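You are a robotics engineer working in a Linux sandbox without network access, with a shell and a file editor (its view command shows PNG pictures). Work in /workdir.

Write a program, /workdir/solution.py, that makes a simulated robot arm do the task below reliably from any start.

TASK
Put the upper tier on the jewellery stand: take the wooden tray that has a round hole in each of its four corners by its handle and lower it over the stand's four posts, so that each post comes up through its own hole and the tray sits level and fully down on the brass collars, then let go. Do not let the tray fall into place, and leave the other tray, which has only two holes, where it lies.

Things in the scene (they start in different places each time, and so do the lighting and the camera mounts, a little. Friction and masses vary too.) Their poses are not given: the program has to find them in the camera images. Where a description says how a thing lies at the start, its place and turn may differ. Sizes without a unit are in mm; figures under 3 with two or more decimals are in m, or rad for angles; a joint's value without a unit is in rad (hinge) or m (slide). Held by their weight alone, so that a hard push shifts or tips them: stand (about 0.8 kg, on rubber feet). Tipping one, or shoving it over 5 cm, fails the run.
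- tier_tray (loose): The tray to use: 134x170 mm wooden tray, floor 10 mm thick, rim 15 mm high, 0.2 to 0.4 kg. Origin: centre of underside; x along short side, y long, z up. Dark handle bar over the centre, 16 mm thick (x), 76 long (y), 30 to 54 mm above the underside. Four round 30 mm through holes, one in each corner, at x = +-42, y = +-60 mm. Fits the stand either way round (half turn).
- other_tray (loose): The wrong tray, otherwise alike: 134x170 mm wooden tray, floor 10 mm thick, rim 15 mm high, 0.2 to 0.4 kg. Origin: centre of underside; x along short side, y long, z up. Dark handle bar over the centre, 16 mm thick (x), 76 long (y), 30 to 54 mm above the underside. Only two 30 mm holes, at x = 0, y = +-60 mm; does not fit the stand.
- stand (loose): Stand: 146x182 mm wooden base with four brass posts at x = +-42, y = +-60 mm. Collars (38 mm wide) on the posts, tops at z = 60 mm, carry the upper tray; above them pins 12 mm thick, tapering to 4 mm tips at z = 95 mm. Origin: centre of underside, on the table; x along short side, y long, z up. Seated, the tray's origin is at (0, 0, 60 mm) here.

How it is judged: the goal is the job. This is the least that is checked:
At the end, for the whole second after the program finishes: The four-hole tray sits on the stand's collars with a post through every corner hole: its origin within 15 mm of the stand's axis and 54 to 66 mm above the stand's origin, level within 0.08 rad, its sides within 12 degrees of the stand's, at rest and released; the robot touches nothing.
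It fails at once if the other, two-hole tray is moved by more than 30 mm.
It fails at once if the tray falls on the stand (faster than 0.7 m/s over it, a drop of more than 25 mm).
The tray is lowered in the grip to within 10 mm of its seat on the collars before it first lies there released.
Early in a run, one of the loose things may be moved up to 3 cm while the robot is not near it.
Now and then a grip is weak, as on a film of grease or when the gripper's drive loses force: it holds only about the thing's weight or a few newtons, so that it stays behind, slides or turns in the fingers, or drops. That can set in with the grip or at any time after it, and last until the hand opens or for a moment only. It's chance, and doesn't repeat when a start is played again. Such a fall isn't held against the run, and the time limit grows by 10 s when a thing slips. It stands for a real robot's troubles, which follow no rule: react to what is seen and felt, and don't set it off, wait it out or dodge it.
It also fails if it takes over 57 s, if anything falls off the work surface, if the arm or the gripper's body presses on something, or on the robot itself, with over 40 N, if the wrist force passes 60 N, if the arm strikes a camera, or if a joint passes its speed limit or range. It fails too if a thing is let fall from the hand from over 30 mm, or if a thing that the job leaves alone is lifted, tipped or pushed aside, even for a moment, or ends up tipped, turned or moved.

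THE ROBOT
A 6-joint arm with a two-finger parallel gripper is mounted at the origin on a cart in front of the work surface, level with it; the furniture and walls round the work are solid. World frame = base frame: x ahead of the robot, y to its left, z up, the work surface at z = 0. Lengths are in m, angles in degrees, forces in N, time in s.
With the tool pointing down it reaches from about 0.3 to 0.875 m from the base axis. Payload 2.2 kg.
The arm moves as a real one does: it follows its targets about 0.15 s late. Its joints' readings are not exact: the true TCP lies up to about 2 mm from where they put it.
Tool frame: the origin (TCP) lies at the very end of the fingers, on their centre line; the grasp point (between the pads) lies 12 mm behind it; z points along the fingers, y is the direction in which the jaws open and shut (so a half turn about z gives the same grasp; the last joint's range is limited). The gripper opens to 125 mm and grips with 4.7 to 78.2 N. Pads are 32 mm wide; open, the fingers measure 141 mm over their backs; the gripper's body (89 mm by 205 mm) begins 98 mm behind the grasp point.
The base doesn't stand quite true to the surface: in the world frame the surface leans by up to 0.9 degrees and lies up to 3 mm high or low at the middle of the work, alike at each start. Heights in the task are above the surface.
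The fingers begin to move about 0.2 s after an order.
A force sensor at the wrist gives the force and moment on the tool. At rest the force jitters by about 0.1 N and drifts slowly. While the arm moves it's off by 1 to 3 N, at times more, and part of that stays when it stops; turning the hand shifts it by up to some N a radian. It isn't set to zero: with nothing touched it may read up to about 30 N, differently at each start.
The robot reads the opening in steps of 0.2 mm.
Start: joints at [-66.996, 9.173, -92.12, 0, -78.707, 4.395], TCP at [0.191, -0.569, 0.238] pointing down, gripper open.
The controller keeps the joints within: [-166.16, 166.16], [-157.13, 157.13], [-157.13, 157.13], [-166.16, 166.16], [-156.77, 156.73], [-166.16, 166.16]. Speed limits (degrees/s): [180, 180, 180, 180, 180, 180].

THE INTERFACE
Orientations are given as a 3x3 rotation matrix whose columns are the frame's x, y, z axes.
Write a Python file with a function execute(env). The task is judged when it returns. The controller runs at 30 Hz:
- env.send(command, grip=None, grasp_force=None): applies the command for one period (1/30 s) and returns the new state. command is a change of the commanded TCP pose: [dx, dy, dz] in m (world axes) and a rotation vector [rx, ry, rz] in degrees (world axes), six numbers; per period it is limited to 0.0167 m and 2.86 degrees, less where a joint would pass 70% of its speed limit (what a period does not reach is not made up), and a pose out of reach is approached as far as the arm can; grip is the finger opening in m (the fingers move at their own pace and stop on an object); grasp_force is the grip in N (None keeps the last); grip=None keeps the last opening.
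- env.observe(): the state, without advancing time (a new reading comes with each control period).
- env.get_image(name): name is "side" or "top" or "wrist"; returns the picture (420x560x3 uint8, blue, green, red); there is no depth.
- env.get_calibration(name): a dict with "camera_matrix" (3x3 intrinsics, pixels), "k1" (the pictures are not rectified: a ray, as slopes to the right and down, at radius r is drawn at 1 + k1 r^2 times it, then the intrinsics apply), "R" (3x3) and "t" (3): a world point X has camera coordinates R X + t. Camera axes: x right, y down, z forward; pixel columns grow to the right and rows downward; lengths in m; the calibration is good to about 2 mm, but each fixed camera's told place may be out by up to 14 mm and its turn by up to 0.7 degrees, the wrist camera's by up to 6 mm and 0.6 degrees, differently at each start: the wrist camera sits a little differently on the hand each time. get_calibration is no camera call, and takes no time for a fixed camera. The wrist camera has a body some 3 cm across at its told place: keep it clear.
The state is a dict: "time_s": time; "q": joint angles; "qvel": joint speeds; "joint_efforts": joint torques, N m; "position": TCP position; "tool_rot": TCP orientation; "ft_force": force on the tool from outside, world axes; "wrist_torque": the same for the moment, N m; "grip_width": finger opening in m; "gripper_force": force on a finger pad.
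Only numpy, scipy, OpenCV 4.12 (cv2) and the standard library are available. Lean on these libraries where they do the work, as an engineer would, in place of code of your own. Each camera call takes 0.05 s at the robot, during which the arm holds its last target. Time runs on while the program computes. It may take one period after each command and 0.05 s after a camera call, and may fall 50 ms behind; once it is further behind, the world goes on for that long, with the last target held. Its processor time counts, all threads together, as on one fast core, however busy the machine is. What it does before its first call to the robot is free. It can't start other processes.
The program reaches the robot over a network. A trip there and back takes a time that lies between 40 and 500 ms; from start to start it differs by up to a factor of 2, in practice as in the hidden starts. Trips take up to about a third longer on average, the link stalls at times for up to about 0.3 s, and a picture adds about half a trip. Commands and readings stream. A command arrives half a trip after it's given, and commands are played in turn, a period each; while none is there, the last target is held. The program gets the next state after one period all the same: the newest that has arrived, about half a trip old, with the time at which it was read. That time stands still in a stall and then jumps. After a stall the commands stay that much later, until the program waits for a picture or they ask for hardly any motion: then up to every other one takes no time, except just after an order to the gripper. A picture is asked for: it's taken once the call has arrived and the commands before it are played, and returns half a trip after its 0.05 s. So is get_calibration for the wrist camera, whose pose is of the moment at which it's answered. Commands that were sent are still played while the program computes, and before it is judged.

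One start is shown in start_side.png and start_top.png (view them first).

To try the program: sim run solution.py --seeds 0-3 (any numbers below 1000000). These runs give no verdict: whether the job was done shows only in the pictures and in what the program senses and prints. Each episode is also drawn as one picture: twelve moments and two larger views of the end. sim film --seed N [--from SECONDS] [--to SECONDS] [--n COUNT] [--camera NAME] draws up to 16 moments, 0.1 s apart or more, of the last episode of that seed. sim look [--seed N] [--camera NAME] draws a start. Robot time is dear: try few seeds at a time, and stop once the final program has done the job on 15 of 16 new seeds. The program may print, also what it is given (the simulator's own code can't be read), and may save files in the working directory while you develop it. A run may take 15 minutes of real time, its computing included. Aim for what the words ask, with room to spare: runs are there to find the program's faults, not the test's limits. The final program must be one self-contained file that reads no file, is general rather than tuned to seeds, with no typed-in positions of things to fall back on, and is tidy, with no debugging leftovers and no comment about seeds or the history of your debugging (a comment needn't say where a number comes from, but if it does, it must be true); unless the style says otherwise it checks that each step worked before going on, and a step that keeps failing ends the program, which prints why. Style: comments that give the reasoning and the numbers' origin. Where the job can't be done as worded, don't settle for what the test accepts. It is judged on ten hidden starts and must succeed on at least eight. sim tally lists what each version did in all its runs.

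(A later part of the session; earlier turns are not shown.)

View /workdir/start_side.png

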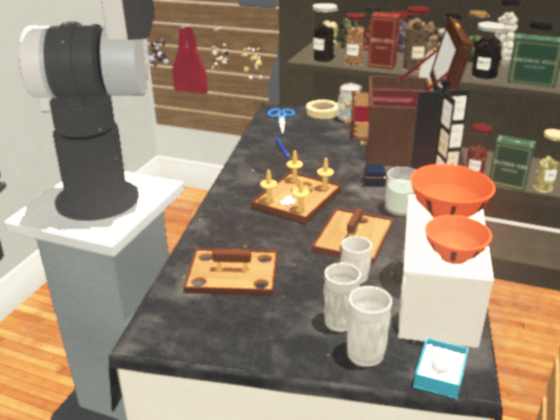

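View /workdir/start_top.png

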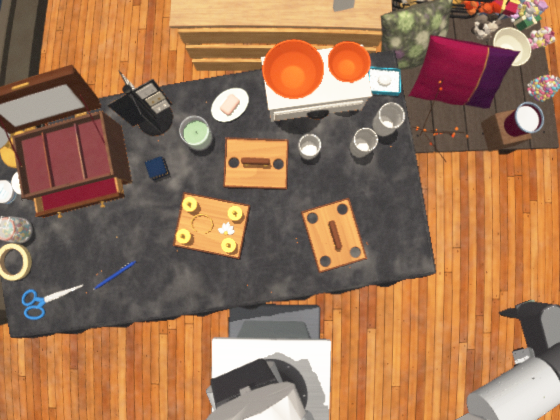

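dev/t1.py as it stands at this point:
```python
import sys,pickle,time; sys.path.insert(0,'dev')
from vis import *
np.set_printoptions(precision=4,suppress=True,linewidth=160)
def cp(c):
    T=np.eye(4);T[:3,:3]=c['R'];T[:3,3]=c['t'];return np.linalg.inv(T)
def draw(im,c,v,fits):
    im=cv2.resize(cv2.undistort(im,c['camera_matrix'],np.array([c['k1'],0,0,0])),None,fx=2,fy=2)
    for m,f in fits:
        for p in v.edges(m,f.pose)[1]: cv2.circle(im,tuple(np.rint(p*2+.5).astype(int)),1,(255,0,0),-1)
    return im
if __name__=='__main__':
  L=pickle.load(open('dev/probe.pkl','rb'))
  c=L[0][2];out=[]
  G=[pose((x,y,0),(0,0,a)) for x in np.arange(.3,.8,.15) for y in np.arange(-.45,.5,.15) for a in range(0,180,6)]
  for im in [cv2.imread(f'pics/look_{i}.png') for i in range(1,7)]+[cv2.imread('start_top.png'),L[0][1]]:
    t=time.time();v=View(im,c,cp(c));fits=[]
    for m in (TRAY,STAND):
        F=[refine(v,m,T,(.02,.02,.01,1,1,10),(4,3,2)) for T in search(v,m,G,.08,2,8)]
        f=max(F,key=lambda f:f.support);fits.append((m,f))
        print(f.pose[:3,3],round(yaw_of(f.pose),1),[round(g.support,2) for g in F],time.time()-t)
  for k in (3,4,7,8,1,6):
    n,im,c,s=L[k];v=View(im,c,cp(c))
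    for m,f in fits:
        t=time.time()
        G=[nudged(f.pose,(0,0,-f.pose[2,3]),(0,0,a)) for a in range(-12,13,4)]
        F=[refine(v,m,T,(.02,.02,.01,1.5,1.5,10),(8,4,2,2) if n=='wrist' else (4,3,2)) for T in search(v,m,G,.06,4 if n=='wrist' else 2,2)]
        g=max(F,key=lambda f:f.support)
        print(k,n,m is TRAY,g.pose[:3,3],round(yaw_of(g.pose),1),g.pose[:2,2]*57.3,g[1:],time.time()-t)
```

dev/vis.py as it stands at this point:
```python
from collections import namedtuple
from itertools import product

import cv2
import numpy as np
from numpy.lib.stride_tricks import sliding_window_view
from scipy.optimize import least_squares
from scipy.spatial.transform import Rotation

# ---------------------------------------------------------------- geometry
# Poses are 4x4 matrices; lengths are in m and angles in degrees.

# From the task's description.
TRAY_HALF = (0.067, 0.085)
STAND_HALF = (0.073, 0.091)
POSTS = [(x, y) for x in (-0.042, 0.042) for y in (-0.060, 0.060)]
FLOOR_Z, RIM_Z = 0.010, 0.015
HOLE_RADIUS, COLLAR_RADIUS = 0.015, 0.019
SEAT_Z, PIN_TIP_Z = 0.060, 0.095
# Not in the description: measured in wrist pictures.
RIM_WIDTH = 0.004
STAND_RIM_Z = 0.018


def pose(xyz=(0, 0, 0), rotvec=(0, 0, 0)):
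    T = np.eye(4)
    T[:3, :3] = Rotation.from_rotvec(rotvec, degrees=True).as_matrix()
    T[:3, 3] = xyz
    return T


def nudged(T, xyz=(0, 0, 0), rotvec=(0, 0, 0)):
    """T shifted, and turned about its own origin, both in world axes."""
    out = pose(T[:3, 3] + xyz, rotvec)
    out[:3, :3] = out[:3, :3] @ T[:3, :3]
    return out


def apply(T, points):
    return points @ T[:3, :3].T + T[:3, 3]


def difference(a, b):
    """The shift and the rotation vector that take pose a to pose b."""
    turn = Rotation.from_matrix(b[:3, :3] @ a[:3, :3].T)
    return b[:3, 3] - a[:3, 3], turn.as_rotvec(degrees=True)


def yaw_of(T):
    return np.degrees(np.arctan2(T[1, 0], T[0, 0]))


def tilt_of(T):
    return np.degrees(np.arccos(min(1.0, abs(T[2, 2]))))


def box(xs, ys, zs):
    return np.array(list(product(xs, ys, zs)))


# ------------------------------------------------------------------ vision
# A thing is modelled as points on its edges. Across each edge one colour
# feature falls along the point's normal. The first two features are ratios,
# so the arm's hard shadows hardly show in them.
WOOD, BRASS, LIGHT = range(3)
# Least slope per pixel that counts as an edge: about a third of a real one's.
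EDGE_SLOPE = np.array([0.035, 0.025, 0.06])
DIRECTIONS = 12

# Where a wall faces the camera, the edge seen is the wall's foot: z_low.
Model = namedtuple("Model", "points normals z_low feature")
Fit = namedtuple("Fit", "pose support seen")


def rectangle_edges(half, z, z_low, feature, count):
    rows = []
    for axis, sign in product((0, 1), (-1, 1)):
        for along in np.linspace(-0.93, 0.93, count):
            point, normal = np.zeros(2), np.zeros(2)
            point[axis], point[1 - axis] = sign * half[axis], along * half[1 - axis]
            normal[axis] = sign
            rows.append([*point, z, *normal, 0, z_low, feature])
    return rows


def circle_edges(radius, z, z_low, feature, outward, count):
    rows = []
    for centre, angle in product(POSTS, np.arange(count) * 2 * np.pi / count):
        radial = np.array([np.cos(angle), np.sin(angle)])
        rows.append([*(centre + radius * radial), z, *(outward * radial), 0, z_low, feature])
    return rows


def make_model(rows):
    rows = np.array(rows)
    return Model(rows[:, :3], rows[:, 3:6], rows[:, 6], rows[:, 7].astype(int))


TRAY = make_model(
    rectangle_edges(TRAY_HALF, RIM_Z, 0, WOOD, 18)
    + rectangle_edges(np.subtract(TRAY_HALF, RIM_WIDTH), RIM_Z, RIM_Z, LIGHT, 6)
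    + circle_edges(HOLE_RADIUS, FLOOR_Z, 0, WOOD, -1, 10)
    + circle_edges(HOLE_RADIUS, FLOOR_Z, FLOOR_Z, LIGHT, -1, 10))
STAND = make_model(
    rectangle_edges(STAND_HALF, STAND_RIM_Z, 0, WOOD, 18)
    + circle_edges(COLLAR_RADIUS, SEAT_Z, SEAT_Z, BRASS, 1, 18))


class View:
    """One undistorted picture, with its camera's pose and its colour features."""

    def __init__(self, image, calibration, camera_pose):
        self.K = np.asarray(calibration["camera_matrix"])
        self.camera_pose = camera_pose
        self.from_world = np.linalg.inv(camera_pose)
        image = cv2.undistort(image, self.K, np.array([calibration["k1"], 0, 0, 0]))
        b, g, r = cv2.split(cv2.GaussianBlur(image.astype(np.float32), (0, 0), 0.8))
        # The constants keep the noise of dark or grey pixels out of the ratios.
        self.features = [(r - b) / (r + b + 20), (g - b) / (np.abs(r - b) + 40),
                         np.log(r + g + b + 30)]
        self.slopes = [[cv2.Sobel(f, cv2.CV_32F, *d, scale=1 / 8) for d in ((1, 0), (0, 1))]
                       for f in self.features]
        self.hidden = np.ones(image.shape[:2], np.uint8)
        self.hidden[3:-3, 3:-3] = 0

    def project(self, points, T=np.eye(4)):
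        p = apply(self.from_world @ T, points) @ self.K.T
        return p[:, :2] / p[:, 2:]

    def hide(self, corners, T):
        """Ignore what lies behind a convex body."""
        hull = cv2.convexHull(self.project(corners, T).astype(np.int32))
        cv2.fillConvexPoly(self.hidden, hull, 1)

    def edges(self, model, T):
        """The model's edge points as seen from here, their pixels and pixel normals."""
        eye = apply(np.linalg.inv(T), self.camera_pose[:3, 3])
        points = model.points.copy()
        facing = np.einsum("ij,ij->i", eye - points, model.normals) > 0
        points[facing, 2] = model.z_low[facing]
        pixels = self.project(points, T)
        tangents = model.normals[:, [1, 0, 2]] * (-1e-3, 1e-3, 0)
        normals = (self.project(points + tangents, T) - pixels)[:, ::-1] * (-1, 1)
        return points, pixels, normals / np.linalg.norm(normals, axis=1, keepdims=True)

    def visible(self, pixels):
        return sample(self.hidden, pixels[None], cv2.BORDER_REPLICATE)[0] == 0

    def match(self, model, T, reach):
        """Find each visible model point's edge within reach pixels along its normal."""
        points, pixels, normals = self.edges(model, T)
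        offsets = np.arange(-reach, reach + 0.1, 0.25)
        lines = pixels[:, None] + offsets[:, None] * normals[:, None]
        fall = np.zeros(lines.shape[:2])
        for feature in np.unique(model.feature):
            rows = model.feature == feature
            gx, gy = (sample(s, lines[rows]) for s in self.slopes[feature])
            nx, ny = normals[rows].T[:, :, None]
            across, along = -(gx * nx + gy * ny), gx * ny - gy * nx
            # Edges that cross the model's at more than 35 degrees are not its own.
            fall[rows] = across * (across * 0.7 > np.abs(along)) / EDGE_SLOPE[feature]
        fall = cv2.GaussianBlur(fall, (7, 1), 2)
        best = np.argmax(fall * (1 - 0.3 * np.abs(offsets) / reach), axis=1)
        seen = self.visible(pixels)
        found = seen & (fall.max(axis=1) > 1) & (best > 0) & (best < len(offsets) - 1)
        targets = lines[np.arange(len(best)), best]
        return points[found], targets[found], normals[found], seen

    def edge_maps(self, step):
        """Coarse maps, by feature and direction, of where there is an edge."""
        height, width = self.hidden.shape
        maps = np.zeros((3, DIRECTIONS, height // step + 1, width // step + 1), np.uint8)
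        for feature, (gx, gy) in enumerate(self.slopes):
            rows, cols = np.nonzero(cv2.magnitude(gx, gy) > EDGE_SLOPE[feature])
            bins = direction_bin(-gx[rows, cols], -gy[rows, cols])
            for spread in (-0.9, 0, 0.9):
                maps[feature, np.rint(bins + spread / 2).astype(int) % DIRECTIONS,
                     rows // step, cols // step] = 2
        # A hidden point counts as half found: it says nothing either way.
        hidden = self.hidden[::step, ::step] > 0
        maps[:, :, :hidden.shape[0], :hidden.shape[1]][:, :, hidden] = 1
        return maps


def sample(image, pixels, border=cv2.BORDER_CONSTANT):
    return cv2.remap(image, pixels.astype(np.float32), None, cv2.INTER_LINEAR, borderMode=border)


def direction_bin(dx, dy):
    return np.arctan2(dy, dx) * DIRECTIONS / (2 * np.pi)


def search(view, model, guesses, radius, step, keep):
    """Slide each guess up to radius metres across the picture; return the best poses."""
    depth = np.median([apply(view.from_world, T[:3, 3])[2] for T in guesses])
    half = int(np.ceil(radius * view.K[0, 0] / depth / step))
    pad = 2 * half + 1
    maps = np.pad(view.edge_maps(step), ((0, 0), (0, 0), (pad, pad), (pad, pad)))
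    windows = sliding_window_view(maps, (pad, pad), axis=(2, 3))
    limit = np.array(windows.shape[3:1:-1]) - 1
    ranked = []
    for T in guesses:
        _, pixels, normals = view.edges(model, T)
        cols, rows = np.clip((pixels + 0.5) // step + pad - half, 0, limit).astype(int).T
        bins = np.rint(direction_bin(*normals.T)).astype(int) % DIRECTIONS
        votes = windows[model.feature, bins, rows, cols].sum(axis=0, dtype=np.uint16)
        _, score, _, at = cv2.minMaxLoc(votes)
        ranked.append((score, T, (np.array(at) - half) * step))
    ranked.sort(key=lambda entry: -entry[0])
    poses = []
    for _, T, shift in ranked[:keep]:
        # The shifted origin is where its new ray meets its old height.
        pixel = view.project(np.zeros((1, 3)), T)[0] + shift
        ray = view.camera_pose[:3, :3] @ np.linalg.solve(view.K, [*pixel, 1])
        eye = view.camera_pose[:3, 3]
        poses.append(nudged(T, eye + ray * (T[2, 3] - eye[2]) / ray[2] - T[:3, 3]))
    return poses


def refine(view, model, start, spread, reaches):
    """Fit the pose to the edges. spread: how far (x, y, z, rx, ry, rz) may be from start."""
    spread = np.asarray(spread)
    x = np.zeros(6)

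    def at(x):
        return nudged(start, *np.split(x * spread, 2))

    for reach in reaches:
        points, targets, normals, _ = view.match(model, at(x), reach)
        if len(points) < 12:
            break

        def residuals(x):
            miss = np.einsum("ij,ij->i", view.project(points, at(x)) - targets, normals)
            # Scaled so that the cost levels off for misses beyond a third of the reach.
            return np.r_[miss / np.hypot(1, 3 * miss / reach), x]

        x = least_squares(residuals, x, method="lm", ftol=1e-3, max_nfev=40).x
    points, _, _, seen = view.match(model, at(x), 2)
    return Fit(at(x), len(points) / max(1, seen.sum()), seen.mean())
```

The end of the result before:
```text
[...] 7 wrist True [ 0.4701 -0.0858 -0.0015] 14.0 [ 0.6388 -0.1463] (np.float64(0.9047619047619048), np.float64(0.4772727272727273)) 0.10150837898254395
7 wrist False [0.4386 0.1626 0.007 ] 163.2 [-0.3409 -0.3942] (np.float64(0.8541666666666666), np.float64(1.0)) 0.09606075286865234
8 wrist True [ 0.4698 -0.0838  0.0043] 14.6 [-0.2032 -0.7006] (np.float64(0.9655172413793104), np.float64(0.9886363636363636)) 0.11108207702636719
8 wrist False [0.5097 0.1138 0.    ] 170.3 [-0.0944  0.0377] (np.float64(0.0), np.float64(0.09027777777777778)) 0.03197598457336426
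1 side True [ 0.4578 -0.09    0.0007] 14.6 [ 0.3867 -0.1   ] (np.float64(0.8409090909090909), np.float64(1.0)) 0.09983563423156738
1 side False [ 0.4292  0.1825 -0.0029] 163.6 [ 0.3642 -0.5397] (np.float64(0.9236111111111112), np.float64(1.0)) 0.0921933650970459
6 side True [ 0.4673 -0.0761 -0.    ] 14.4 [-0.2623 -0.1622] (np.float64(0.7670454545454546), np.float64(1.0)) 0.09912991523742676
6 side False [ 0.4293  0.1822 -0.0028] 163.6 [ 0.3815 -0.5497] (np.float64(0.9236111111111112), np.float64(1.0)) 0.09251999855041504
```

```bash
cd /workdir; cat > dev/t2.py <<'E'
import sys; sys.path.insert(0,'dev')
from t1 import *
L=pickle.load(open('dev/probe.pkl','rb'))
S=pose((.4386,.1626,.007),(0,0,163.2));Tt=pose((.47,-.084,.004),(0,0,14.6))
def rms(v,m,T):
    p,t,n,s=v.match(m,T,2);r=np.einsum('ij,ij->i',v.project(p,T)-t,n);return len(p),r.mean().round(2),r.std().round(2)
out=[]
for k in (4,7):
  n,im,c,s=L[k];v=View(im,c,cp(c))
  f=refine(v,make_model(circle_edges(COLLAR_RADIUS,SEAT_Z,SEAT_Z,BRASS,1,30)),S,(.02,.02,.02,1,1,5),(6,3,2,2));print(f.pose[:3,3],f[1:])
  for z in (.012,.015,.018,.021,.024):
    m=make_model(rectangle_edges(STAND_HALF,z,0,WOOD,18)+circle_edges(COLLAR_RADIUS,SEAT_Z,SEAT_Z,BRASS,1,18))
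    g=refine(v,m,S,(.02,.02,.02,1,1,5),(6,3,2,2));print(z,g.pose[:3,3],rms(v,m,g.pose),rms(v,make_model(rectangle_edges(STAND_HALF,z,0,WOOD,18)),f.pose))
  out.append(draw(im,c,v,[(STAND,refine(v,STAND,S,(.02,.02,.02,1,1,5),(6,3,2,2)))]))
for k in (4,8):
  n,im,c,s=L[k];v=View(im,c,cp(c))
  f=refine(v,TRAY,Tt,(.02,.02,.02,1,1,5),(6,3,2,2));print(f.pose[:3,3])
  for w in (.003,.004,.005,.006): print(w,rms(v,make_model(rectangle_edges(np.subtract(TRAY_HALF,w),RIM_Z,RIM_Z,LIGHT,16)),f.pose))
  print('outline',rms(v,make_model(rectangle_edges(TRAY_HALF, RIM_Z, 0, WOOD, 18)),f.pose))
  g=refine(v,make_model(circle_edges(HOLE_RADIUS, FLOOR_Z, 0, WOOD, -1, 10)+circle_edges(HOLE_RADIUS, FLOOR_Z, FLOOR_Z, LIGHT, -1, 10)),Tt,(.02,.02,.02,1,1,5),(6,3,2,2));print('holes only',g.pose[:3,3])
  out.append(draw(im,c,v,[(TRAY,f)]))
cv2.imwrite('m.png',np.vstack([np.hstack([out[0][100:700,:800],out[1][100:700,200:1000]]),np.hstack([out[2][50:650,300:1100],out[3][50:650,:800]])]))
E
python3 dev/t2.py
```

View /workdir/m.png

```text
[0.4384 0.1612 0.0099] (np.float64(0.7478260869565218), np.float64(0.9583333333333334))
0.012 [0.4377 0.1629 0.0113] (106, np.float64(-0.23), np.float64(0.51)) (45, np.float64(0.39), np.float64(1.08))
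0.015 [0.4377 0.1629 0.009 ] (107, np.float64(-0.16), np.float64(0.3)) (57, np.float64(0.13), np.float64(1.1))
0.018 [0.4378 0.1629 0.0077] (108, np.float64(-0.1), np.float64(0.24)) (57, np.float64(0.5), np.float64(0.6))
0.021 [0.4376 0.1631 0.0054] (107, np.float64(-0.11), np.float64(0.35)) (57, np.float64(0.81), np.float64(0.29))
0.024 [0.4374 0.1632 0.0033] (109, np.float64(-0.12), np.float64(0.63)) (57, np.float64(1.16), np.float64(0.57))
[0.4384 0.1625 0.0069] (np.float64(0.8333333333333334), np.float64(1.0))
0.012 [0.4385 0.1627 0.0113] (123, np.float64(-0.09), np.float64(0.6)) (63, np.float64(-1.04), np.float64(0.69))
0.015 [0.4385 0.1627 0.0087] (123, np.float64(-0.12), np.float64(0.33)) (63, np.float64(-0.46), np.float64(0.39))
0.018 [0.4386 0.1626 0.0071] (123, np.float64(-0.1), np.float64(0.25)) (64, np.float64(-0.02), np.float64(0.22))
0.021 [0.4387 0.1627 0.0053] (124, np.float64(-0.1), np.float64(0.33)) (64, np.float64(0.44), np.float64(0.53))
0.024 [0.4386 0.1627 0.0023] (124, np.float64(-0.21), np.float64(0.57)) (65, np.float64(0.84), np.float64(0.92))
[ 0.4709 -0.0832  0.003 ]
0.003 (59, np.float64(0.97), np.float64(0.61))
0.004 (60, np.float64(0.28), np.float64(0.36))
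0.005 (58, np.float64(-0.47), np.float64(0.47))
0.006 (59, np.float64(-1.27), np.float64(0.46))
outline (72, np.float64(-0.01), np.float64(0.08))
holes only [ 0.4706 -0.0838  0.0021]
[ 0.4698 -0.0839  0.0045]
0.003 (46, np.float64(1.04), np.float64(0.85))
0.004 (61, np.float64(0.57), np.float64(0.8))
0.005 (60, np.float64(-0.26), np.float64(0.91))
0.006 (60, np.float64(-1.14), np.float64(0.74))
outline (67, np.float64(0.02), np.float64(0.18))
holes only [ 0.4697 -0.0837  0.0047]
```

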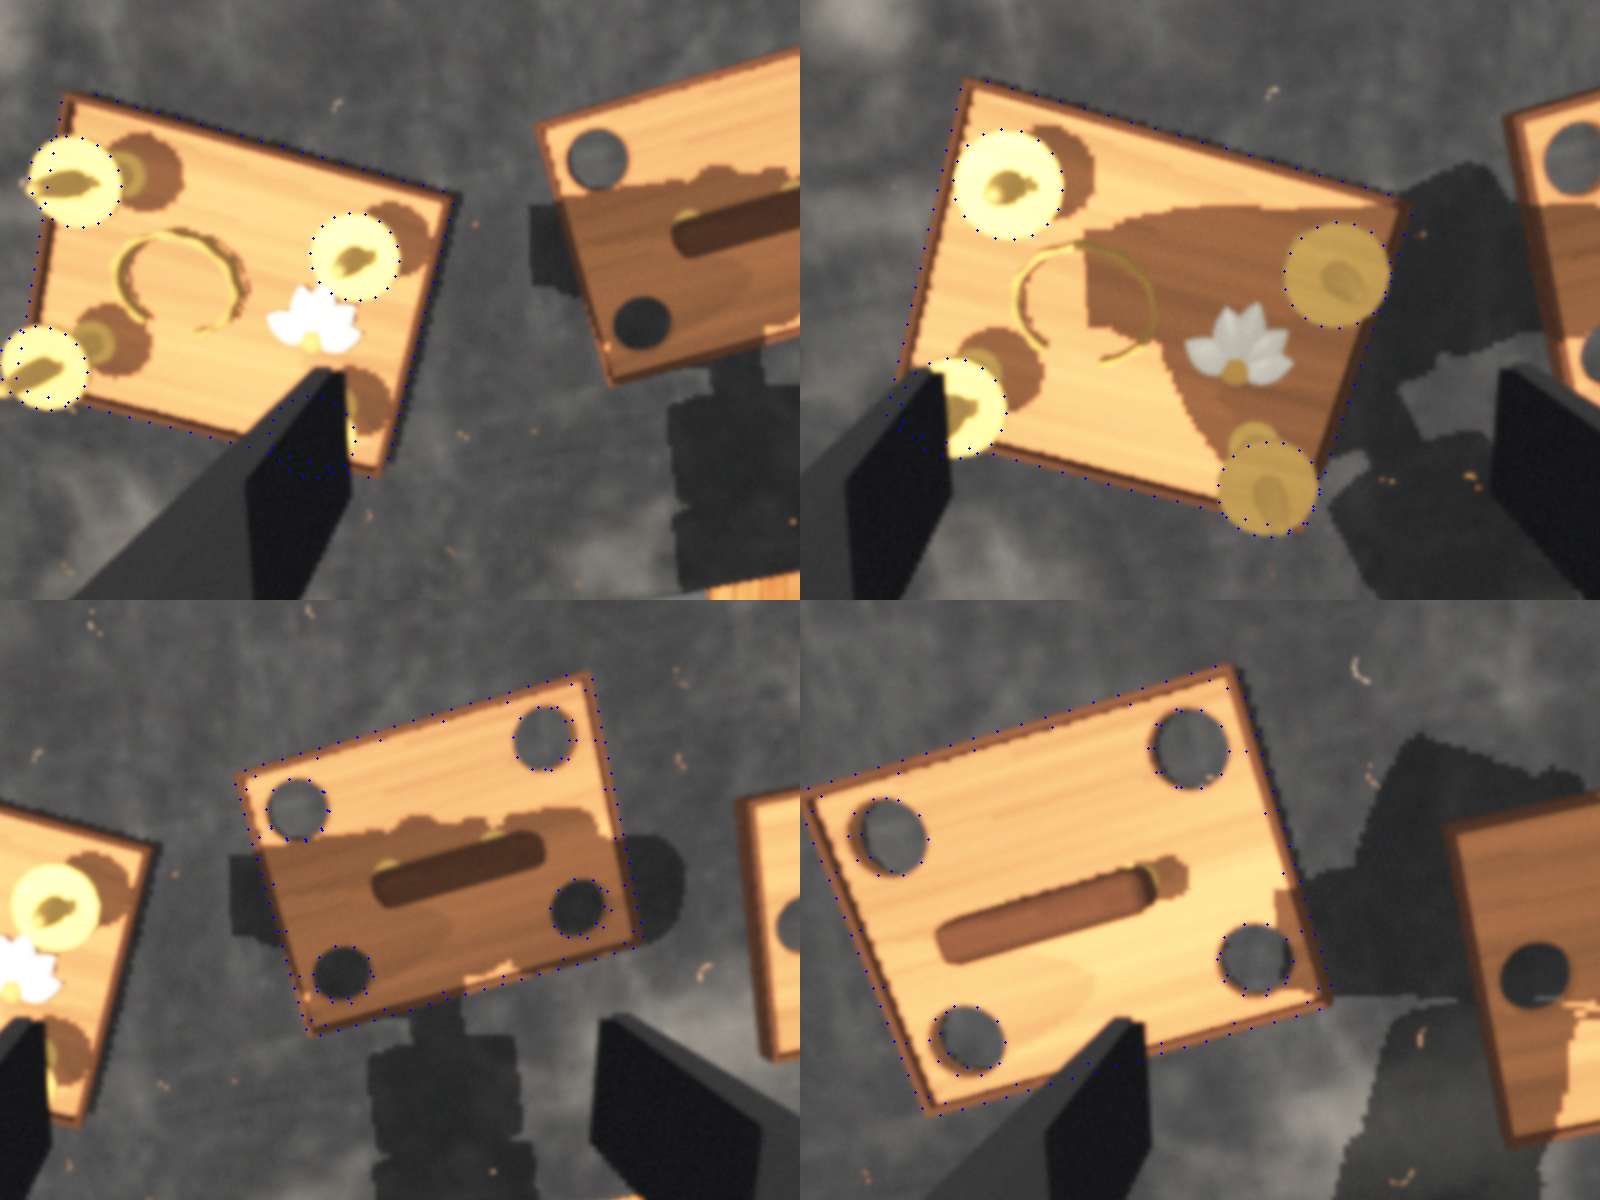

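```bash
cd /workdir; cat > solution.py <<'E'
"""Put the four-hole tray on the jewellery stand.

The top camera finds tray and stand roughly and the wrist camera measures them.
The wrist camera's mount may be off by several mm, so the stand is measured with
the hand turned as it will be when placing, and the tray is measured again in
the grip: the mount's error is then the same in both and cancels. The tray is
lowered until the collars are felt, and is let go only when it is seen seated.
If it slips, it is found again wherever it lies and taken anew.

Poses are 4x4 matrices; lengths are in m and angles in degrees.
"""
from collections import namedtuple
from itertools import product

import cv2
import numpy as np
from numpy.lib.stride_tricks import sliding_window_view
from scipy.optimize import least_squares
from scipy.spatial.transform import Rotation

# Sizes from the task's description.
TRAY_HALF = (0.067, 0.085)
STAND_HALF = (0.073, 0.091)
POSTS = [(x, y) for x in (-0.042, 0.042) for y in (-0.060, 0.060)]
FLOOR_Z, RIM_Z = 0.010, 0.015
HOLE_RADIUS, COLLAR_RADIUS = 0.015, 0.019
SEAT_Z, PIN_TIP_Z = 0.060, 0.095
HANDLE_WIDTH = 0.016
FULL_OPENING = 0.125
PERIOD = 1 / 30
# Sizes that it does not give, measured in wrist pictures.
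RIM_WIDTH = 0.0045
STAND_RIM_Z = 0.018

# Fingertips above the tray's underside: the pads then cover the whole bar (30 to
# 54 mm), and the tips stay 13 mm off the floor, more than the height can be out.
GRASP_Z = 0.023
# Leaves 24 mm each side of the handle; the wrist camera may be out by 10 mm.
GRASP_OPENING = 0.064
# Ten times the heaviest tray's weight.
GRIP_FORCE = 40
# Underside of the carried tray: over the glasses behind the work (up to about
# 0.13 m in the fixed cameras' pictures), and over the pins even if it sags.
CARRY_Z = 0.14
# Fingertips above a thing that is looked at: it then fits between the open fingers.
LOOK_Z = 0.165
# Least share of a thing's edges that must be found for it to count as seen.
MIN_SUPPORT = 0.5
ATTEMPTS = 4


class Retry(Exception):
    """A step went wrong in a way that taking the tray anew can mend."""


class Failure(Exception):
    """The job cannot go on."""


# ---------------------------------------------------------------- geometry

def pose(xyz=(0, 0, 0), rotvec=(0, 0, 0)):
    T = np.eye(4)
    T[:3, :3] = Rotation.from_rotvec(rotvec, degrees=True).as_matrix()
    T[:3, 3] = xyz
    return T


def nudged(T, xyz=(0, 0, 0), rotvec=(0, 0, 0)):
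    """T shifted, and turned about its own origin, both in world axes."""
    out = pose(T[:3, 3] + xyz, rotvec)
    out[:3, :3] = out[:3, :3] @ T[:3, :3]
    return out


def at_height(T, z):
    return nudged(T, (0, 0, z - T[2, 3]))


def apply(T, points):
    return points @ T[:3, :3].T + T[:3, 3]


def difference(a, b):
    """The shift and the rotation vector that take pose a to pose b."""
    turn = Rotation.from_matrix(b[:3, :3] @ a[:3, :3].T)
    return b[:3, 3] - a[:3, 3], turn.as_rotvec(degrees=True)


def close_to(a, b, distance, angle):
    shift, turn = difference(a, b)
    return np.linalg.norm(shift) < distance and np.linalg.norm(turn) < angle


def yaw_of(T):
    return np.degrees(np.arctan2(T[1, 0], T[0, 0]))


def tilt_of(T):
    return np.degrees(np.arccos(min(1.0, abs(T[2, 2]))))


def levelled(T):
    return pose(T[:3, 3], (0, 0, yaw_of(T)))


def bearing_of(T):
    return np.degrees(np.arctan2(T[1, 3], T[0, 3]))


def twist_of(hand):
    """The hand's yaw from straight outwards: within 10 degrees, minus the last joint."""
    return (yaw_of(hand) - bearing_of(hand) + 180) % 360 - 180


def heading_of(hand):
    """The hand's yaw, counted so that going between two never crosses the joint's stop."""
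    return bearing_of(hand) + twist_of(hand)


def box(xs, ys, zs):
    return np.array(list(product(xs, ys, zs)))


HALF_TURN = pose(rotvec=(0, 0, 180))
# The hand in the frame of a thing under it: pointing down, jaws across the short side.
HAND_DOWN = np.array([[0, 1, 0, 0], [1, 0, 0, 0], [0, 0, -1, 0], [0, 0, 0, 1.0]])
TRAY_BOX = box(*[(-h - 0.01, h + 0.01) for h in TRAY_HALF], (-0.01, 0.025))


def hand_over(thing, height):
    return thing @ pose((0, 0, height)) @ HAND_DOWN


def handy_way_round(thing, hand):
    """Of a thing's two ways round, the one that the hand reaches with less turning."""
    def cost(T):
        goal = hand_over(T, 0)
        # The last joint stops at 166 degrees.
        return abs(twist_of(goal)) > 145, abs(heading_of(goal) - heading_of(hand))
    return min(thing, thing @ HALF_TURN, key=cost)


# ------------------------------------------------------------------ vision
# A thing is modelled as points on its edges. Across each edge one colour
# feature falls along the point's normal. The first two features are ratios,
# so the arm's hard shadows hardly show in them.
WOOD, BRASS, LIGHT = range(3)
# Least slope per pixel that counts as an edge: about a third of a clear one's.
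EDGE_SLOPE = np.array([0.035, 0.025, 0.06])
DIRECTIONS = 12

# z_low: where a wall faces the camera, the edge seen is the wall's foot.
# site: points that share one are the same edge against different backgrounds.
Model = namedtuple("Model", "points normals z_low feature site on_circle")
Fit = namedtuple("Fit", "pose support")


def rectangle_edges(half, z, z_low, feature):
    rows = []
    for axis, sign, along in product((0, 1), (-1, 1), np.linspace(-0.93, 0.93, 14)):
        point, normal = np.zeros(2), np.zeros(2)
        point[axis], point[1 - axis] = sign * half[axis], along * half[1 - axis]
        normal[axis] = sign
        rows.append([*point, z, *normal, 0, z_low, feature, len(rows), False])
    return rows


def circle_edges(radius, z, z_low, feature, outward, count):
    rows = []
    for centre, angle in product(POSTS, np.arange(count) * 2 * np.pi / count):
        radial = np.array([np.cos(angle), np.sin(angle)])
        rows.append([*(centre + radius * radial), z, *(outward * radial), 0, z_low,
                     feature, len(rows), True])
    return rows


def make_model(rows):
    rows = np.array(rows)
    return Model(rows[:, :3], rows[:, 3:6], rows[:, 6], *rows[:, 7:].T.astype(int))


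TRAY = make_model(
    rectangle_edges(TRAY_HALF, RIM_Z, 0, WOOD)
    # The dark rim round the pale floor shows even when the tray is over other wood.
    + rectangle_edges(np.subtract(TRAY_HALF, RIM_WIDTH), RIM_Z, RIM_Z, LIGHT)
    # A hole shows the table, a shadow or a collar.
    + circle_edges(HOLE_RADIUS, FLOOR_Z, 0, WOOD, -1, 10)
    + circle_edges(HOLE_RADIUS, FLOOR_Z, FLOOR_Z, LIGHT, -1, 10)
    + circle_edges(HOLE_RADIUS, FLOOR_Z, FLOOR_Z, BRASS, 1, 10))
STAND = make_model(
    rectangle_edges(STAND_HALF, STAND_RIM_Z, 0, WOOD)
    + circle_edges(COLLAR_RADIUS, SEAT_Z, SEAT_Z, BRASS, 1, 16))

# How far a fit may stray from its start, as (x, y, z, rx, ry, rz).
LYING = np.array([0.02, 0.02, 0.01, 1, 1, 10])
SLIDING = np.array([0.02, 0.02, 1e-5, 1e-3, 1e-3, 10])
FREE = np.array([0.02, 0.02, 0.02, 10, 10, 10])


def sample(image, pixels, border=cv2.BORDER_CONSTANT):
    return cv2.remap(image, pixels.astype(np.float32), None, cv2.INTER_LINEAR, borderMode=border)


def direction_bin(dx, dy, offset=0.0):
    return np.rint(np.arctan2(dy, dx) * DIRECTIONS / (2 * np.pi) + offset).astype(int) % DIRECTIONS


class View:
    """One undistorted picture, with its camera's pose and its colour features."""

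    def __init__(self, image, calibration, camera_pose):
        self.K = np.asarray(calibration["camera_matrix"])
        self.camera_pose = camera_pose
        self.from_world = np.linalg.inv(camera_pose)
        image = cv2.undistort(image, self.K, np.array([calibration["k1"], 0, 0, 0]))
        b, g, r = cv2.split(cv2.GaussianBlur(image.astype(np.float32), (0, 0), 0.8))
        # The constants keep the noise of dark or grey pixels out of the features.
        features = ((r - b) / (r + b + 20), (g - b) / (np.abs(r - b) + 40), np.log(r + g + b + 30))
        self.slopes = [[cv2.Sobel(f, cv2.CV_32F, *d, scale=1 / 8) for d in ((1, 0), (0, 1))]
                       for f in features]
        self.hidden = np.ones(image.shape[:2], np.uint8)
        self.hidden[3:-3, 3:-3] = 0

    def project(self, points, T):
        p = apply(self.from_world @ T, points) @ self.K.T
        return p[:, :2] / p[:, 2:]

    def hide(self, corners, T):
        """Ignore what lies behind a convex body."""
        hull = cv2.convexHull(self.project(corners, T).astype(np.int32))
        cv2.fillConvexPoly(self.hidden, hull, 1)

    def edges(self, model, T):
        """The model's edge points as seen from here, their pixels and pixel normals."""
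        eye = apply(np.linalg.inv(T), self.camera_pose[:3, 3])
        points = model.points.copy()
        facing = np.einsum("ij,ij->i", eye - points, model.normals) > 0
        points[facing, 2] = model.z_low[facing]
        pixels = self.project(points, T)
        tangents = model.normals[:, [1, 0, 2]] * (-1e-3, 1e-3, 0)
        normals = (self.project(points + tangents, T) - pixels)[:, ::-1] * (-1, 1)
        return points, pixels, normals / np.linalg.norm(normals, axis=1, keepdims=True)

    def match(self, model, T, reach):
        """Look for each model point's edge within reach pixels along its normal."""
        points, pixels, normals = self.edges(model, T)
        offsets = np.arange(-reach, reach + 0.1, 0.25)
        lines = pixels[:, None] + offsets[:, None] * normals[:, None]
        fall = np.zeros(lines.shape[:2])
        for feature in np.unique(model.feature):
            rows = model.feature == feature
            gx, gy = (sample(slope, lines[rows]) for slope in self.slopes[feature])
            nx, ny = normals[rows].T[:, :, None]
            across, along = -(gx * nx + gy * ny), gx * ny - gy * nx
            # An edge that crosses the model's at over 35 degrees is something else's.
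            fall[rows] = across * (0.7 * across > np.abs(along)) / EDGE_SLOPE[feature]
        fall = cv2.GaussianBlur(fall, (7, 1), 2)
        best = np.argmax(fall * (1 - 0.3 * (offsets / reach) ** 2), axis=1)
        seen = sample(self.hidden, pixels[None], cv2.BORDER_REPLICATE)[0] == 0
        found = seen & (fall.max(axis=1) > 1) & (best > 0) & (best < len(offsets) - 1)
        return points[found], lines[found, best[found]], normals[found], found, seen

    def support(self, model, T):
        """The share of the visible edges that are where the pose puts them.

        A geometric mean over outline and circles, so that the two-hole tray,
        with the right outline but no corner holes, comes out low.
        """
        *_, found, seen = self.match(model, T, 2)
        shares = []
        for part in (model.on_circle == 0, model.on_circle == 1):
            hits, visible, total = (len(set(model.site[rows]))
                                    for rows in (part & found, part & seen, part))
            shares.append(hits / max(visible, 0.4 * total))
        return np.sqrt(np.prod(shares))

    def edge_maps(self, step):
        """Coarse maps, by feature and direction: 2 on an edge, 1 where hidden, else 0."""
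        hidden = self.hidden[::step, ::step] > 0
        maps = np.zeros((len(self.slopes), DIRECTIONS, *hidden.shape), np.uint8)
        for feature, (gx, gy) in enumerate(self.slopes):
            rows, cols = np.nonzero(cv2.magnitude(gx, gy) > EDGE_SLOPE[feature])
            for offset in (-0.45, 0.45):
                bins = direction_bin(-gx[rows, cols], -gy[rows, cols], offset)
                maps[feature, bins, rows // step, cols // step] = 2
        maps[:, :, hidden] = 1
        return maps

    def search(self, model, guesses, radius, step, keep):
        """Slide each guess up to radius metres across the picture; return the best poses."""
        depth = np.median([apply(self.from_world, T[:3, 3])[2] for T in guesses])
        half = int(np.ceil(radius * self.K[0, 0] / depth / step))
        pad = 2 * half + 1
        maps = np.pad(self.edge_maps(step), ((0, 0), (0, 0), (pad, pad), (pad, pad)))
        windows = sliding_window_view(maps, (pad, pad), axis=(2, 3))
        limit = np.array(windows.shape[3:1:-1]) - 1
        ranked = []
        for T in guesses:
            _, pixels, normals = self.edges(model, T)
            cols, rows = np.clip((pixels + 0.5) // step + pad - half, 0, limit).astype(int).T
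            votes = windows[model.feature, direction_bin(*normals.T), rows, cols]
            _, score, _, at = cv2.minMaxLoc(votes.sum(axis=0, dtype=np.uint16))
            ranked.append((score, T, (np.array(at) - half) * step))
        ranked.sort(key=lambda entry: -entry[0])
        eye, poses = self.camera_pose[:3, 3], []
        for _, T, shift in ranked[:keep]:
            # The shifted origin is where its new ray meets its old height.
            pixel = self.project(np.zeros((1, 3)), T)[0] + shift
            ray = self.camera_pose[:3, :3] @ np.linalg.solve(self.K, [*pixel, 1])
            poses.append(nudged(T, eye + ray * (T[2, 3] - eye[2]) / ray[2] - T[:3, 3]))
        return poses

    def refine(self, model, start, spread, reaches):
        """Fit a pose to the edges, matching them anew within each reach in turn."""
        def at(x):
            return nudged(start, x[:3] * spread[:3], x[3:] * spread[3:])

        def residuals(x, points, targets, normals, reach):
            miss = np.einsum("ij,ij->i", self.project(points, at(x)) - targets, normals)
            # The cost levels off for misses beyond a third of the reach: stray edges.
            return np.r_[miss / np.hypot(1, 3 * miss / reach), x]

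        x = np.zeros(6)
        for reach in reaches:
            matches = self.match(model, at(x), reach)[:3]
            x = least_squares(residuals, x, args=(*matches, reach), method="lm",
                              ftol=1e-3, max_nfev=40).x
        return Fit(at(x), self.support(model, at(x)))

    def locate(self, model, guesses, radius, spread, step, keep=3):
        """The best fit near any guess. step: the search's grain, in pixels."""
        fits = [self.refine(model, T, spread, (2 * step, step + 1, 2, 2))
                for T in self.search(model, guesses, radius, step, keep)]
        return max(fits, key=lambda fit: fit.support)


def turned(T, angles):
    return [nudged(T, rotvec=(0, 0, angle)) for angle in angles]


def tumbled(T):
    """Poses that a fallen tray may have: leaning on, or lying on, the other things."""
    leans = [(0, 0, 0)] + [(tilt * np.cos(a), tilt * np.sin(a), 0)
                           for tilt, count in ((14, 6), (28, 10), (42, 12))
                           for a in np.arange(count) * 2 * np.pi / count]
    return [nudged(at_height(guess, z), rotvec=lean)
            for guess in turned(levelled(T), range(-32, 33, 8))
            for z in (0.02, 0.045, 0.07, 0.095) for lean in leans]


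# ------------------------------------------------------------------- robot

class Robot:
    """Moves and pictures. Every move starts from rest, from the pose that is read."""

    def __init__(self, env):
        self.env = env
        self.calibration = {name: env.get_calibration(name) for name in ("top", "side")}
        asked = env.observe()["time_s"]
        self.calibration["wrist"] = env.get_calibration("wrist")
        self.state = env.observe()
        # From giving a command to reading its effect: a trip, and the arm's 0.15 s.
        self.lag = min(self.time - asked, 0.7) + 0.15
        self.mount = np.linalg.inv(self.hand) @ self.told_pose("wrist")

    @property
    def time(self):
        return self.state["time_s"]

    @property
    def hand(self):
        T = pose(self.state["position"])
        T[:3, :3] = self.state["tool_rot"]
        return T

    @property
    def force(self):
        return np.array(self.state["ft_force"])

    @property
    def opening(self):
        return self.state["grip_width"]

    def holds_handle(self):
        return abs(self.opening - HANDLE_WIDTH) < 0.005

    def told_pose(self, name):
        T = pose(self.calibration[name]["t"])
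        T[:3, :3] = self.calibration[name]["R"]
        return np.linalg.inv(T)

    def view(self, name):
        image = self.env.get_image(name)
        self.state = self.env.observe()
        if name != "wrist":
            return View(image, self.calibration[name], self.told_pose(name))
        view = View(image, self.calibration[name], self.hand @ self.mount)
        # The gripper's body and its tapering fingers, with room for the mount's error.
        view.hide(box((-0.047, 0.047), (-0.1, 0.1), (-0.108,)), self.hand)
        for side in (-1, 1):
            pad = side * self.opening / 2
            tip = box((-0.021, 0.021), (pad - side * 0.005, pad + side * 0.013), (0.003,))
            root = box((-0.024, 0.024), (pad - side * 0.003, pad + side * 0.03), (-0.1,))
            view.hide(np.vstack([tip, root]), self.hand)
        return view

    def step(self, command=(0,) * 6, **grip):
        self.state = self.env.send(np.array(command, float), **grip)

    def wait_for(self, condition, timeout):
        end = self.time + timeout
        while not condition() and self.time < end:
            self.step()
        return condition()

    def settle(self):
        earliest = self.time + self.lag
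        # 0.8 degrees/s is well over the readings' jitter, and under 1 mm per picture.
        self.wait_for(lambda: self.time > earliest and np.abs(self.state["qvel"]).max() < 0.8,
                      self.lag + 1.5)

    def set_opening(self, opening):
        """Give the order; the fingers follow while the arm goes on."""
        self.step(grip=opening, grasp_force=GRIP_FORCE)

    def move(self, *waypoints, speed=0.35, max_force=20, carrying=False):
        """Go through the waypoints. False if stopped by a touch or by losing the tray."""
        start_force, completed = self.force, True
        for command in path_commands([self.hand, *waypoints], speed):
            self.step(command)
            if (np.linalg.norm(self.force - start_force) > max_force
                    or carrying and not self.holds_handle()):
                completed = False
                break
        self.settle()
        return completed

    def move_exactly(self, *waypoints, **options):
        """Move, then make up what the arm fell short by."""
        if not self.move(*waypoints, **options):
            return False
        return close_to(self.hand, waypoints[-1], 0.002, 0.7) or self.move(waypoints[-1], **options)

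    def route(self, goal, height):
        """Waypoints to goal that cross over at no less than height."""
        height = max(height, min(self.hand[2, 3], goal[2, 3]))
        return (at_height(self.hand, max(height, self.hand[2, 3])),
                at_height(goal, max(height, goal[2, 3])), goal)

    def feel_down(self, distance):
        """Creep down until something bears the hand's load, or distance is used up."""
        # At 12 mm/s the arm goes on some 3 mm after a touch. The threshold of
        # 4 N is over the 1 to 3 N that the sensor is off by in motion.
        stride, start_force, stale = 0.012 * PERIOD, self.force, 0
        while distance > 0 and self.force[2] - start_force[2] < 4 and self.holds_handle():
            # No new readings means that the link has stalled: do not go on blind.
            advance, before = stride * (stale < 2), self.time
            self.step((0, 0, -advance, 0, 0, 0))
            stale = 0 if self.time > before else stale + 1
            distance -= advance
        self.settle()


def path_commands(poses, speed):
    """One command per period along smooth legs that overlap a little at the corners."""
    legs = []
    for a, b in zip(poses, poses[1:]):
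        shift = b[:3, 3] - a[:3, 3]
        spin = heading_of(b) - heading_of(a)
        lean = difference(nudged(a, rotvec=(0, 0, spin)), b)[1]
        length = np.linalg.norm(shift)
        # The profile peaks at 1.5 times its mean speed. Turning stays under the
        # controller's 86 degrees/s, the last joint under its 126, and the
        # acceleration under 1.5 m/s^2.
        duration = max(1.5 * length / speed, 1.5 * np.hypot(spin, np.linalg.norm(lean)) / 75,
                       1.5 * abs(twist_of(b) - twist_of(a)) / 100, np.sqrt(6 * length / 1.5))
        u = np.linspace(0, 1, int(duration / PERIOD) + 2)
        legs.append((shift, spin, lean, np.diff(u * u * (3 - 2 * u))))
    commands, previous = np.zeros((0, 6)), 0
    for shift, spin, lean, shares in legs:
        # The lean's axis is carried round by the spin that is still to come.
        to_come = Rotation.from_euler("z", spin * (np.cumsum(shares) - 1), degrees=True)
        turns = to_come.apply(lean) + (0, 0, spin)
        overlap = int(0.25 * min(previous, len(shares)))
        commands = np.pad(commands, ((0, len(shares) - overlap), (0, 0)))
        commands[-len(shares):] += shares[:, None] * np.c_[np.tile(shift, (len(shares), 1)), turns]
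        previous = len(shares)
    return commands


# --------------------------------------------------------------------- job

class Job:
    def __init__(self, env):
        self.robot = Robot(env)
        self.home = self.robot.hand
        self.tray = None        # where the tray was last seen, or lost
        self.held = None        # its pose in the hand's frame
        self.stand = None
        self.stand_witness = None   # the side camera's view when the stand was measured

    def run(self):
        self.tray, self.stand = self.survey(tray=TRAY, stand=STAND)
        self.measure_stand()
        for _ in range(ATTEMPTS):
            try:
                self.find_tray()
                self.pick()
                self.carry()
                self.lower()
                self.let_go()
                self.confirm()
                return
            except Retry as reason:
                print(f"{self.robot.time:.1f} s: {reason}")
                self.let_go()
        raise Failure(f"the tray was not seated in {ATTEMPTS} attempts")

    def survey(self, **models):
        """Find things anywhere on the table within reach, with the top camera."""
        view = self.robot.view("top")
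        guesses = [pose((x, y, 0), (0, 0, yaw))
                   for x in np.arange(0.3, 0.9, 0.18) for y in np.arange(-0.54, 0.6, 0.18)
                   for yaw in range(0, 180, 6) if 0.25 < np.hypot(x, y) < 0.85]
        poses = []
        for name, model in models.items():
            fit = view.locate(model, guesses, 0.1, LYING, step=2, keep=6)
            if fit.support < MIN_SUPPORT:
                raise Failure(f"the top camera does not show the {name}")
            poses.append(at_height(levelled(fit.pose), 0))
        return poses

    def look_at(self, thing):
        """Bring the open hand over a thing and take a picture."""
        robot = self.robot
        robot.set_opening(FULL_OPENING)
        goal = hand_over(levelled(thing), LOOK_Z)
        if not robot.move(*robot.route(goal, LOOK_Z)):
            raise Failure("the hand met something on its way")
        robot.wait_for(lambda: robot.opening > FULL_OPENING - 0.005, 1.5)
        return robot.view("wrist")

    def measure_stand(self):
        for _ in range(3):
            guess = handy_way_round(self.stand, self.robot.hand)
            view = self.look_at(guess)
            self.stand_witness = self.robot.view("side")
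            # The radius covers the top camera's error and a move of 3 cm.
            fit = view.locate(STAND, turned(guess, range(-20, 21, 4)), 0.08, LYING, step=4)
            if fit.support < MIN_SUPPORT:
                continue
            self.stand = fit.pose
            if close_to(guess, fit.pose, 0.04, 12):
                return
        raise Failure("the wrist camera cannot make out the stand")

    def find_tray(self):
        """Measure the tray from above, however it lies."""
        robot = self.robot
        for _ in range(4):
            guess = handy_way_round(self.tray, hand_over(self.stand, 0))
            view = self.look_at(guess)
            fit = view.locate(TRAY, turned(guess, range(-32, 33, 4)), 0.1, FREE, step=4)
            if fit.support < 0.85:
                other = view.locate(TRAY, tumbled(guess), 0.1, FREE, step=6, keep=10)
                fit = max(fit, other, key=lambda f: f.support)
            if fit.support < MIN_SUPPORT:
                # Not here: clear the top camera's view and search the whole table.
                robot.move(*robot.route(self.home, LOOK_Z))
                self.tray, = self.survey(tray=TRAY)
                continue
            self.tray = fit.pose
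            if close_to(levelled(guess), at_height(levelled(fit.pose), guess[2, 3]), 0.04, 20):
                return
        raise Failure("the wrist camera cannot make out the tray")

    def measure_held(self):
        """Update the tray's pose in the hand; it may have slid or turned there."""
        robot = self.robot
        view = robot.view("wrist")
        hand = robot.hand
        self.tray = hand @ self.held
        if not robot.holds_handle():
            self.lost()
        fit = view.refine(TRAY, self.tray, FREE, (12, 6, 3, 2, 2))
        if fit.support < 0.75:
            # Between the pads it can only slide in their plane and turn about their axis.
            grip = pose((0, 0, -0.015))
            guesses = [hand @ grip @ pose((0, 0, sag), (0, turn, 0)) @ np.linalg.inv(grip) @ self.held
                       for sag in np.arange(-0.01, 0.035, 0.007) for turn in range(-40, 41, 5)]
            fit = max(fit, view.locate(TRAY, guesses, 0.03, FREE, step=4, keep=5),
                      key=lambda f: f.support)
        if fit.support >= MIN_SUPPORT:
            self.tray, self.held = fit.pose, np.linalg.inv(hand) @ fit.pose
        return fit.support >= MIN_SUPPORT

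    def lost(self):
        self.tray = at_height(levelled(self.robot.hand @ self.held), 0.02)
        raise Retry("the tray slipped out of the fingers")

    def hand_for(self, tray):
        return tray @ np.linalg.inv(self.held)

    def pick(self):
        robot = self.robot
        if tilt_of(self.tray) > 50:
            raise Failure("the tray leans too steeply to be taken")
        # A lean of under 3 degrees is the cameras' and the table's, not the tray's.
        tray = levelled(self.tray) if tilt_of(self.tray) < 3 else self.tray
        robot.set_opening(GRASP_OPENING)
        self.held = np.linalg.inv(hand_over(tray, GRASP_Z)) @ self.tray
        robot.move(hand_over(tray, 0.08))
        robot.wait_for(lambda: robot.opening < GRASP_OPENING + 0.005, 1)
        if not robot.move_exactly(hand_over(tray, GRASP_Z), speed=0.1, max_force=8):
            raise Retry("the fingers met something on the way to the handle")
        robot.set_opening(0)
        robot.wait_for(lambda: robot.opening < HANDLE_WIDTH + 0.005, 2)
        robot.settle()
        if not robot.holds_handle():
            raise Retry("the fingers did not close on the handle")

        # A short lift shows whether the tray comes along, while a fall is still harmless.
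        grasped, before = robot.hand, self.held
        if not robot.move(nudged(grasped, (0, 0, 0.02)), speed=0.08):
            robot.move(grasped, speed=0.08)
            raise Retry("the tray is caught on something")
        # The pads centre the handle, so only a sag or a turn between them is a slip.
        seen = self.measure_held()
        shift, turn = difference(before, self.held)
        if not seen or shift[2] > 0.006 or abs(turn[1]) > 6:
            robot.feel_down(0.02 - max(shift[2], 0))
            raise Retry("the tray did not come up firmly with the hand")

    def carry(self):
        robot = self.robot
        self.stand = handy_way_round(self.stand, hand_over(self.stand, 0))
        goal = self.hand_for(at_height(levelled(self.stand), CARRY_Z))
        if not robot.move(*robot.route(goal, goal[2, 3]), carrying=True):
            if not robot.holds_handle():
                self.lost()
            raise Failure("the tray met something on its way to the stand")

    def follow_stand(self):
        """Allow for any move of the stand since it was measured.

        The tray now hides it from the wrist camera. The side camera is too
        poorly placed to say where it is, but shows well how it has moved.
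        """
        views = self.stand_witness, self.robot.view("side")
        fits, guess = [], self.stand
        for view in views:
            view.hide(TRAY_BOX, self.tray)
            fits.append(view.locate(STAND, turned(guess, range(-18, 19, 6)), 0.05, SLIDING, step=2))
            guess = fits[-1].pose
        then, now = fits
        if min(then.support, now.support) < MIN_SUPPORT:
            return
        if not close_to(then.pose, now.pose, 0.003, 2):
            self.stand = nudged(self.stand, *difference(then.pose, now.pose))
            self.stand_witness = views[1]

    def seat(self, above=0.0):
        return nudged(levelled(self.stand), (0, 0, SEAT_Z + above))

    def is_seated(self):
        shift, _ = difference(self.seat(), self.tray)
        # The pins leave 9 mm of play. A tray on their tips is 35 mm too high.
        return np.hypot(*shift[:2]) < 0.012 and abs(shift[2]) < 0.005 and tilt_of(self.tray) < 3.5

    def lower(self):
        robot = self.robot
        for _ in range(3):
            if self.measure_held():
                self.follow_stand()
                lined_up = self.hand_for(self.seat(PIN_TIP_Z - SEAT_Z + 0.012))
                if (robot.move_exactly(lined_up, speed=0.12, max_force=8, carrying=True)
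                        and robot.move(self.hand_for(self.seat(0.005)),
                                       speed=0.06, max_force=6, carrying=True)):
                    robot.feel_down(0.011)
                if self.measure_held() and self.is_seated():
                    return
            print(f"{robot.time:.1f} s: the tray is not on its seat; raising it again")
            robot.move(nudged(robot.hand, (0, 0, CARRY_Z - self.tray[2, 3])), carrying=True)
        raise Failure("the tray will not go down over the posts")

    def let_go(self):
        """Open, and back off along the fingers until they are clear of the handle."""
        robot = self.robot
        robot.set_opening(GRASP_OPENING)
        if not robot.wait_for(lambda: robot.opening > GRASP_OPENING - 0.02, 2):
            raise Failure("the fingers do not open")
        robot.move(robot.hand @ pose((0, 0, -0.05)))

    def confirm(self):
        fit = self.look_at(self.seat()).locate(TRAY, [self.seat()], 0.03, FREE, step=4)
        if fit.support >= MIN_SUPPORT:
            self.tray = fit.pose
        if fit.support < MIN_SUPPORT or not self.is_seated():
            raise Retry("the released tray is not seen on its seat")
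        shift, _ = difference(self.seat(), self.tray)
        print(f"Done: the tray is seated, {np.hypot(*shift[:2]) * 1000:.1f} mm off the stand's axis.")


def execute(env):
    cv2.setNumThreads(1)
    try:
        Job(env).run()
    except Failure as reason:
        print(f"Stopped: {reason}.")
E
cat > dev/tail.py <<'E'

# ---- dev harness
import pickle as _pk, time as _tm, os as _os
np.set_printoptions(precision=4,suppress=True,linewidth=170)
_exec=execute
_LOG={'states':[],'views':[],'fits':[]}
class _Env:
    def __init__(s,e): s.e=e; s.hook=None
    def __getattr__(s,n): return getattr(s.e,n)
    def send(s,c,**k):
        if s.hook: k=s.hook(s,k)
        st=s.e.send(c,**k); _LOG['states'].append(dict(st,cmd=c,k=k)); return st
    def get_image(s,n):
        im=s.e.get_image(n); _LOG['last']=(n,im); return im
_v=Robot.view
def _view(self,name):
    v=_v(self,name); v.idx=len(_LOG['views']); _LOG['views'].append(dict(name=name,im=_LOG['last'][1],cal=self.calibration[name],cam=v.camera_pose,state=self.state,hidden=v.hidden)); return v
Robot.view=_view
_r=View.refine
def _ref(self,model,*a,**k):
    f=_r(self,model,*a,**k); _LOG['fits'].append((self.idx,model is TRAY,f.pose,f.support)); return f
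View.refine=_ref
def _p(T): return f"{(T[:3,3]*1000).round(1)} yaw {yaw_of(T):.1f} tilt {tilt_of(T):.1f}"
def _wrap(n):
    f=getattr(Job,n)
    def g(self,*a,**k):
        k0=len(_LOG['fits']); _LOG['phase']=n if n in('pick','carry','lower') else _LOG.get('phase')
        try: return f(self,*a,**k)
        finally:
            b={}
            for i,t,T,s in _LOG['fits'][k0:]: b[i,t]=max(b.get((i,t),0),s)
            x={'measure_stand':lambda:_p(self.stand),'follow_stand':lambda:_p(self.stand),'find_tray':lambda:_p(self.tray),'confirm':lambda:_p(self.tray),
               'measure_held':lambda:_p(self.tray)+f" held {(self.held[:3,3]*1000).round(1)} w {self.robot.opening*1000:.1f} gf {self.robot.state['gripper_force']:.0f} Fz {self.robot.force[2]:.1f}"}.get(n,lambda:'')()
            if n not in ('pick','carry','lower'): print(f"[{self.robot.time:5.1f}] {n} {x} sup",' '.join(f'{v:.2f}' for v in b.values()))
    setattr(Job,n,g)
for _n in 'survey measure_stand find_tray measure_held follow_stand confirm pick carry lower'.split():
    if hasattr(Job,_n): _wrap(_n)
_HOOK=None
def execute(env):
    e=_Env(env); e.hook=_HOOK
    try: _exec(e)
    finally:
        tag='%.0f'%(env.get_calibration('top')['camera_matrix'][0,0]*1000)
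        print('log',tag); _pk.dump(_LOG,open(f'dev/log_{tag}.pkl','wb'))
E
cat > dev/go.sh <<'E'
cd /workdir; cat solution.py dev/tail.py $2 > dev/run.py; sim run dev/run.py --seeds $1
E
sh dev/go.sh 1-2
```

```text
seed 1: ran (22.33 s, 0.47 s of it while the program computed)
  peaks (forces smoothed over 0.04 s; joint_speed as a share of its limit): {'wrist_N': 10.59, 'joint_speed': 0.37}
  printed:
    [  0.1] survey  sup 1.00 1.00
    [  4.6] measure_stand [412.3 199.7   5.1] yaw -178.5 tilt 0.5 sup 1.00
    [  8.2] find_tray [ 419.2 -343.3    2.2] yaw 96.7 tilt 1.8 sup 1.00 1.00
    [ 11.9] measure_held [ 419.7 -346.    23.2] yaw 97.0 tilt 1.9 held [-0.8 -4.  20.5] w 15.8 gf 40 Fz -6.7 sup 1.00
    [ 15.2] measure_held [412.2 198.5 139.3] yaw -178.5 tilt 1.9 held [-0.8 -3.9 21.7] w 15.8 gf 40 Fz -6.7 sup 0.89
    [ 15.3] follow_stand [410.7 203.8   5.1] yaw -179.2 tilt 0.5 sup 0.84 0.68
    [ 18.4] measure_held [412.4 204.4  63.9] yaw -179.1 tilt 0.5 held [-0.6 -4.2 21.3] w 15.8 gf 40 Fz 7.3 sup 1.00
    Done: the tray is seated, 2.6 mm off the stand's axis.
    [ 21.0] confirm [413.3 204.3  63.5] yaw -179.4 tilt 0.1 sup 1.00
    log 512654
seed 2: ran (29.57 s, 0.51 s of it while the program computed)
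  peaks (forces smoothed over 0.04 s; joint_speed as a share of its limit): {'wrist_N': 5.48, 'joint_speed': 0.34}
  printed:
    [  0.2] survey  sup 1.00 1.00
    [  4.3] measure_stand [547.4  65.6   4.9] yaw 167.7 tilt 0.2 sup 0.98
    [  7.7] find_tray [393.  244.3  -0.1] yaw -50.6 tilt 2.0 sup 1.00
    [ 11.4] measure_held [393.7 241.9   1.4] yaw -50.8 tilt 1.3 held [-0.   2.  40.4] w 16.0 gf 17 Fz -11.7 sup 1.00
    11.9 s: the tray did not come up firmly with the hand
    [ 14.3] find_tray [394.9 240.9   1.5] yaw -50.9 tilt 1.1 sup 1.00
    [ 18.1] measure_held [394.4 239.4  19.8] yaw -51.2 tilt 1.8 held [ 0.   1.4 23. ] w 15.8 gf 40 Fz -14.0 sup 1.00
    [ 22.1] measure_held [547.   66.  140.8] yaw 167.8 tilt 2.4 held [ 0.1  1.7 22.2] w 15.8 gf 40 Fz -13.9 sup 0.95
    [ 22.2] follow_stand [547.4  65.6   4.9] yaw 167.7 tilt 0.2 sup 0.80 0.68
    [ 25.6] measure_held [548.4  65.6  63.1] yaw 167.7 tilt 0.7 held [-0.1  0.9 19.2] w 15.8 gf 40 Fz -6.7 sup 1.00
    Done: the tray is seated, 4.0 mm off the stand's axis.
    [ 28.2] confirm [546.8  61.7  62.9] yaw 167.5 tilt 3.4 sup 0.82
    log 512654
seed 1 drawn, picture: /workdir/pics/film_3_1.png
seed 2 drawn, picture: /workdir/pics/film_3_2.png
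2 run
```

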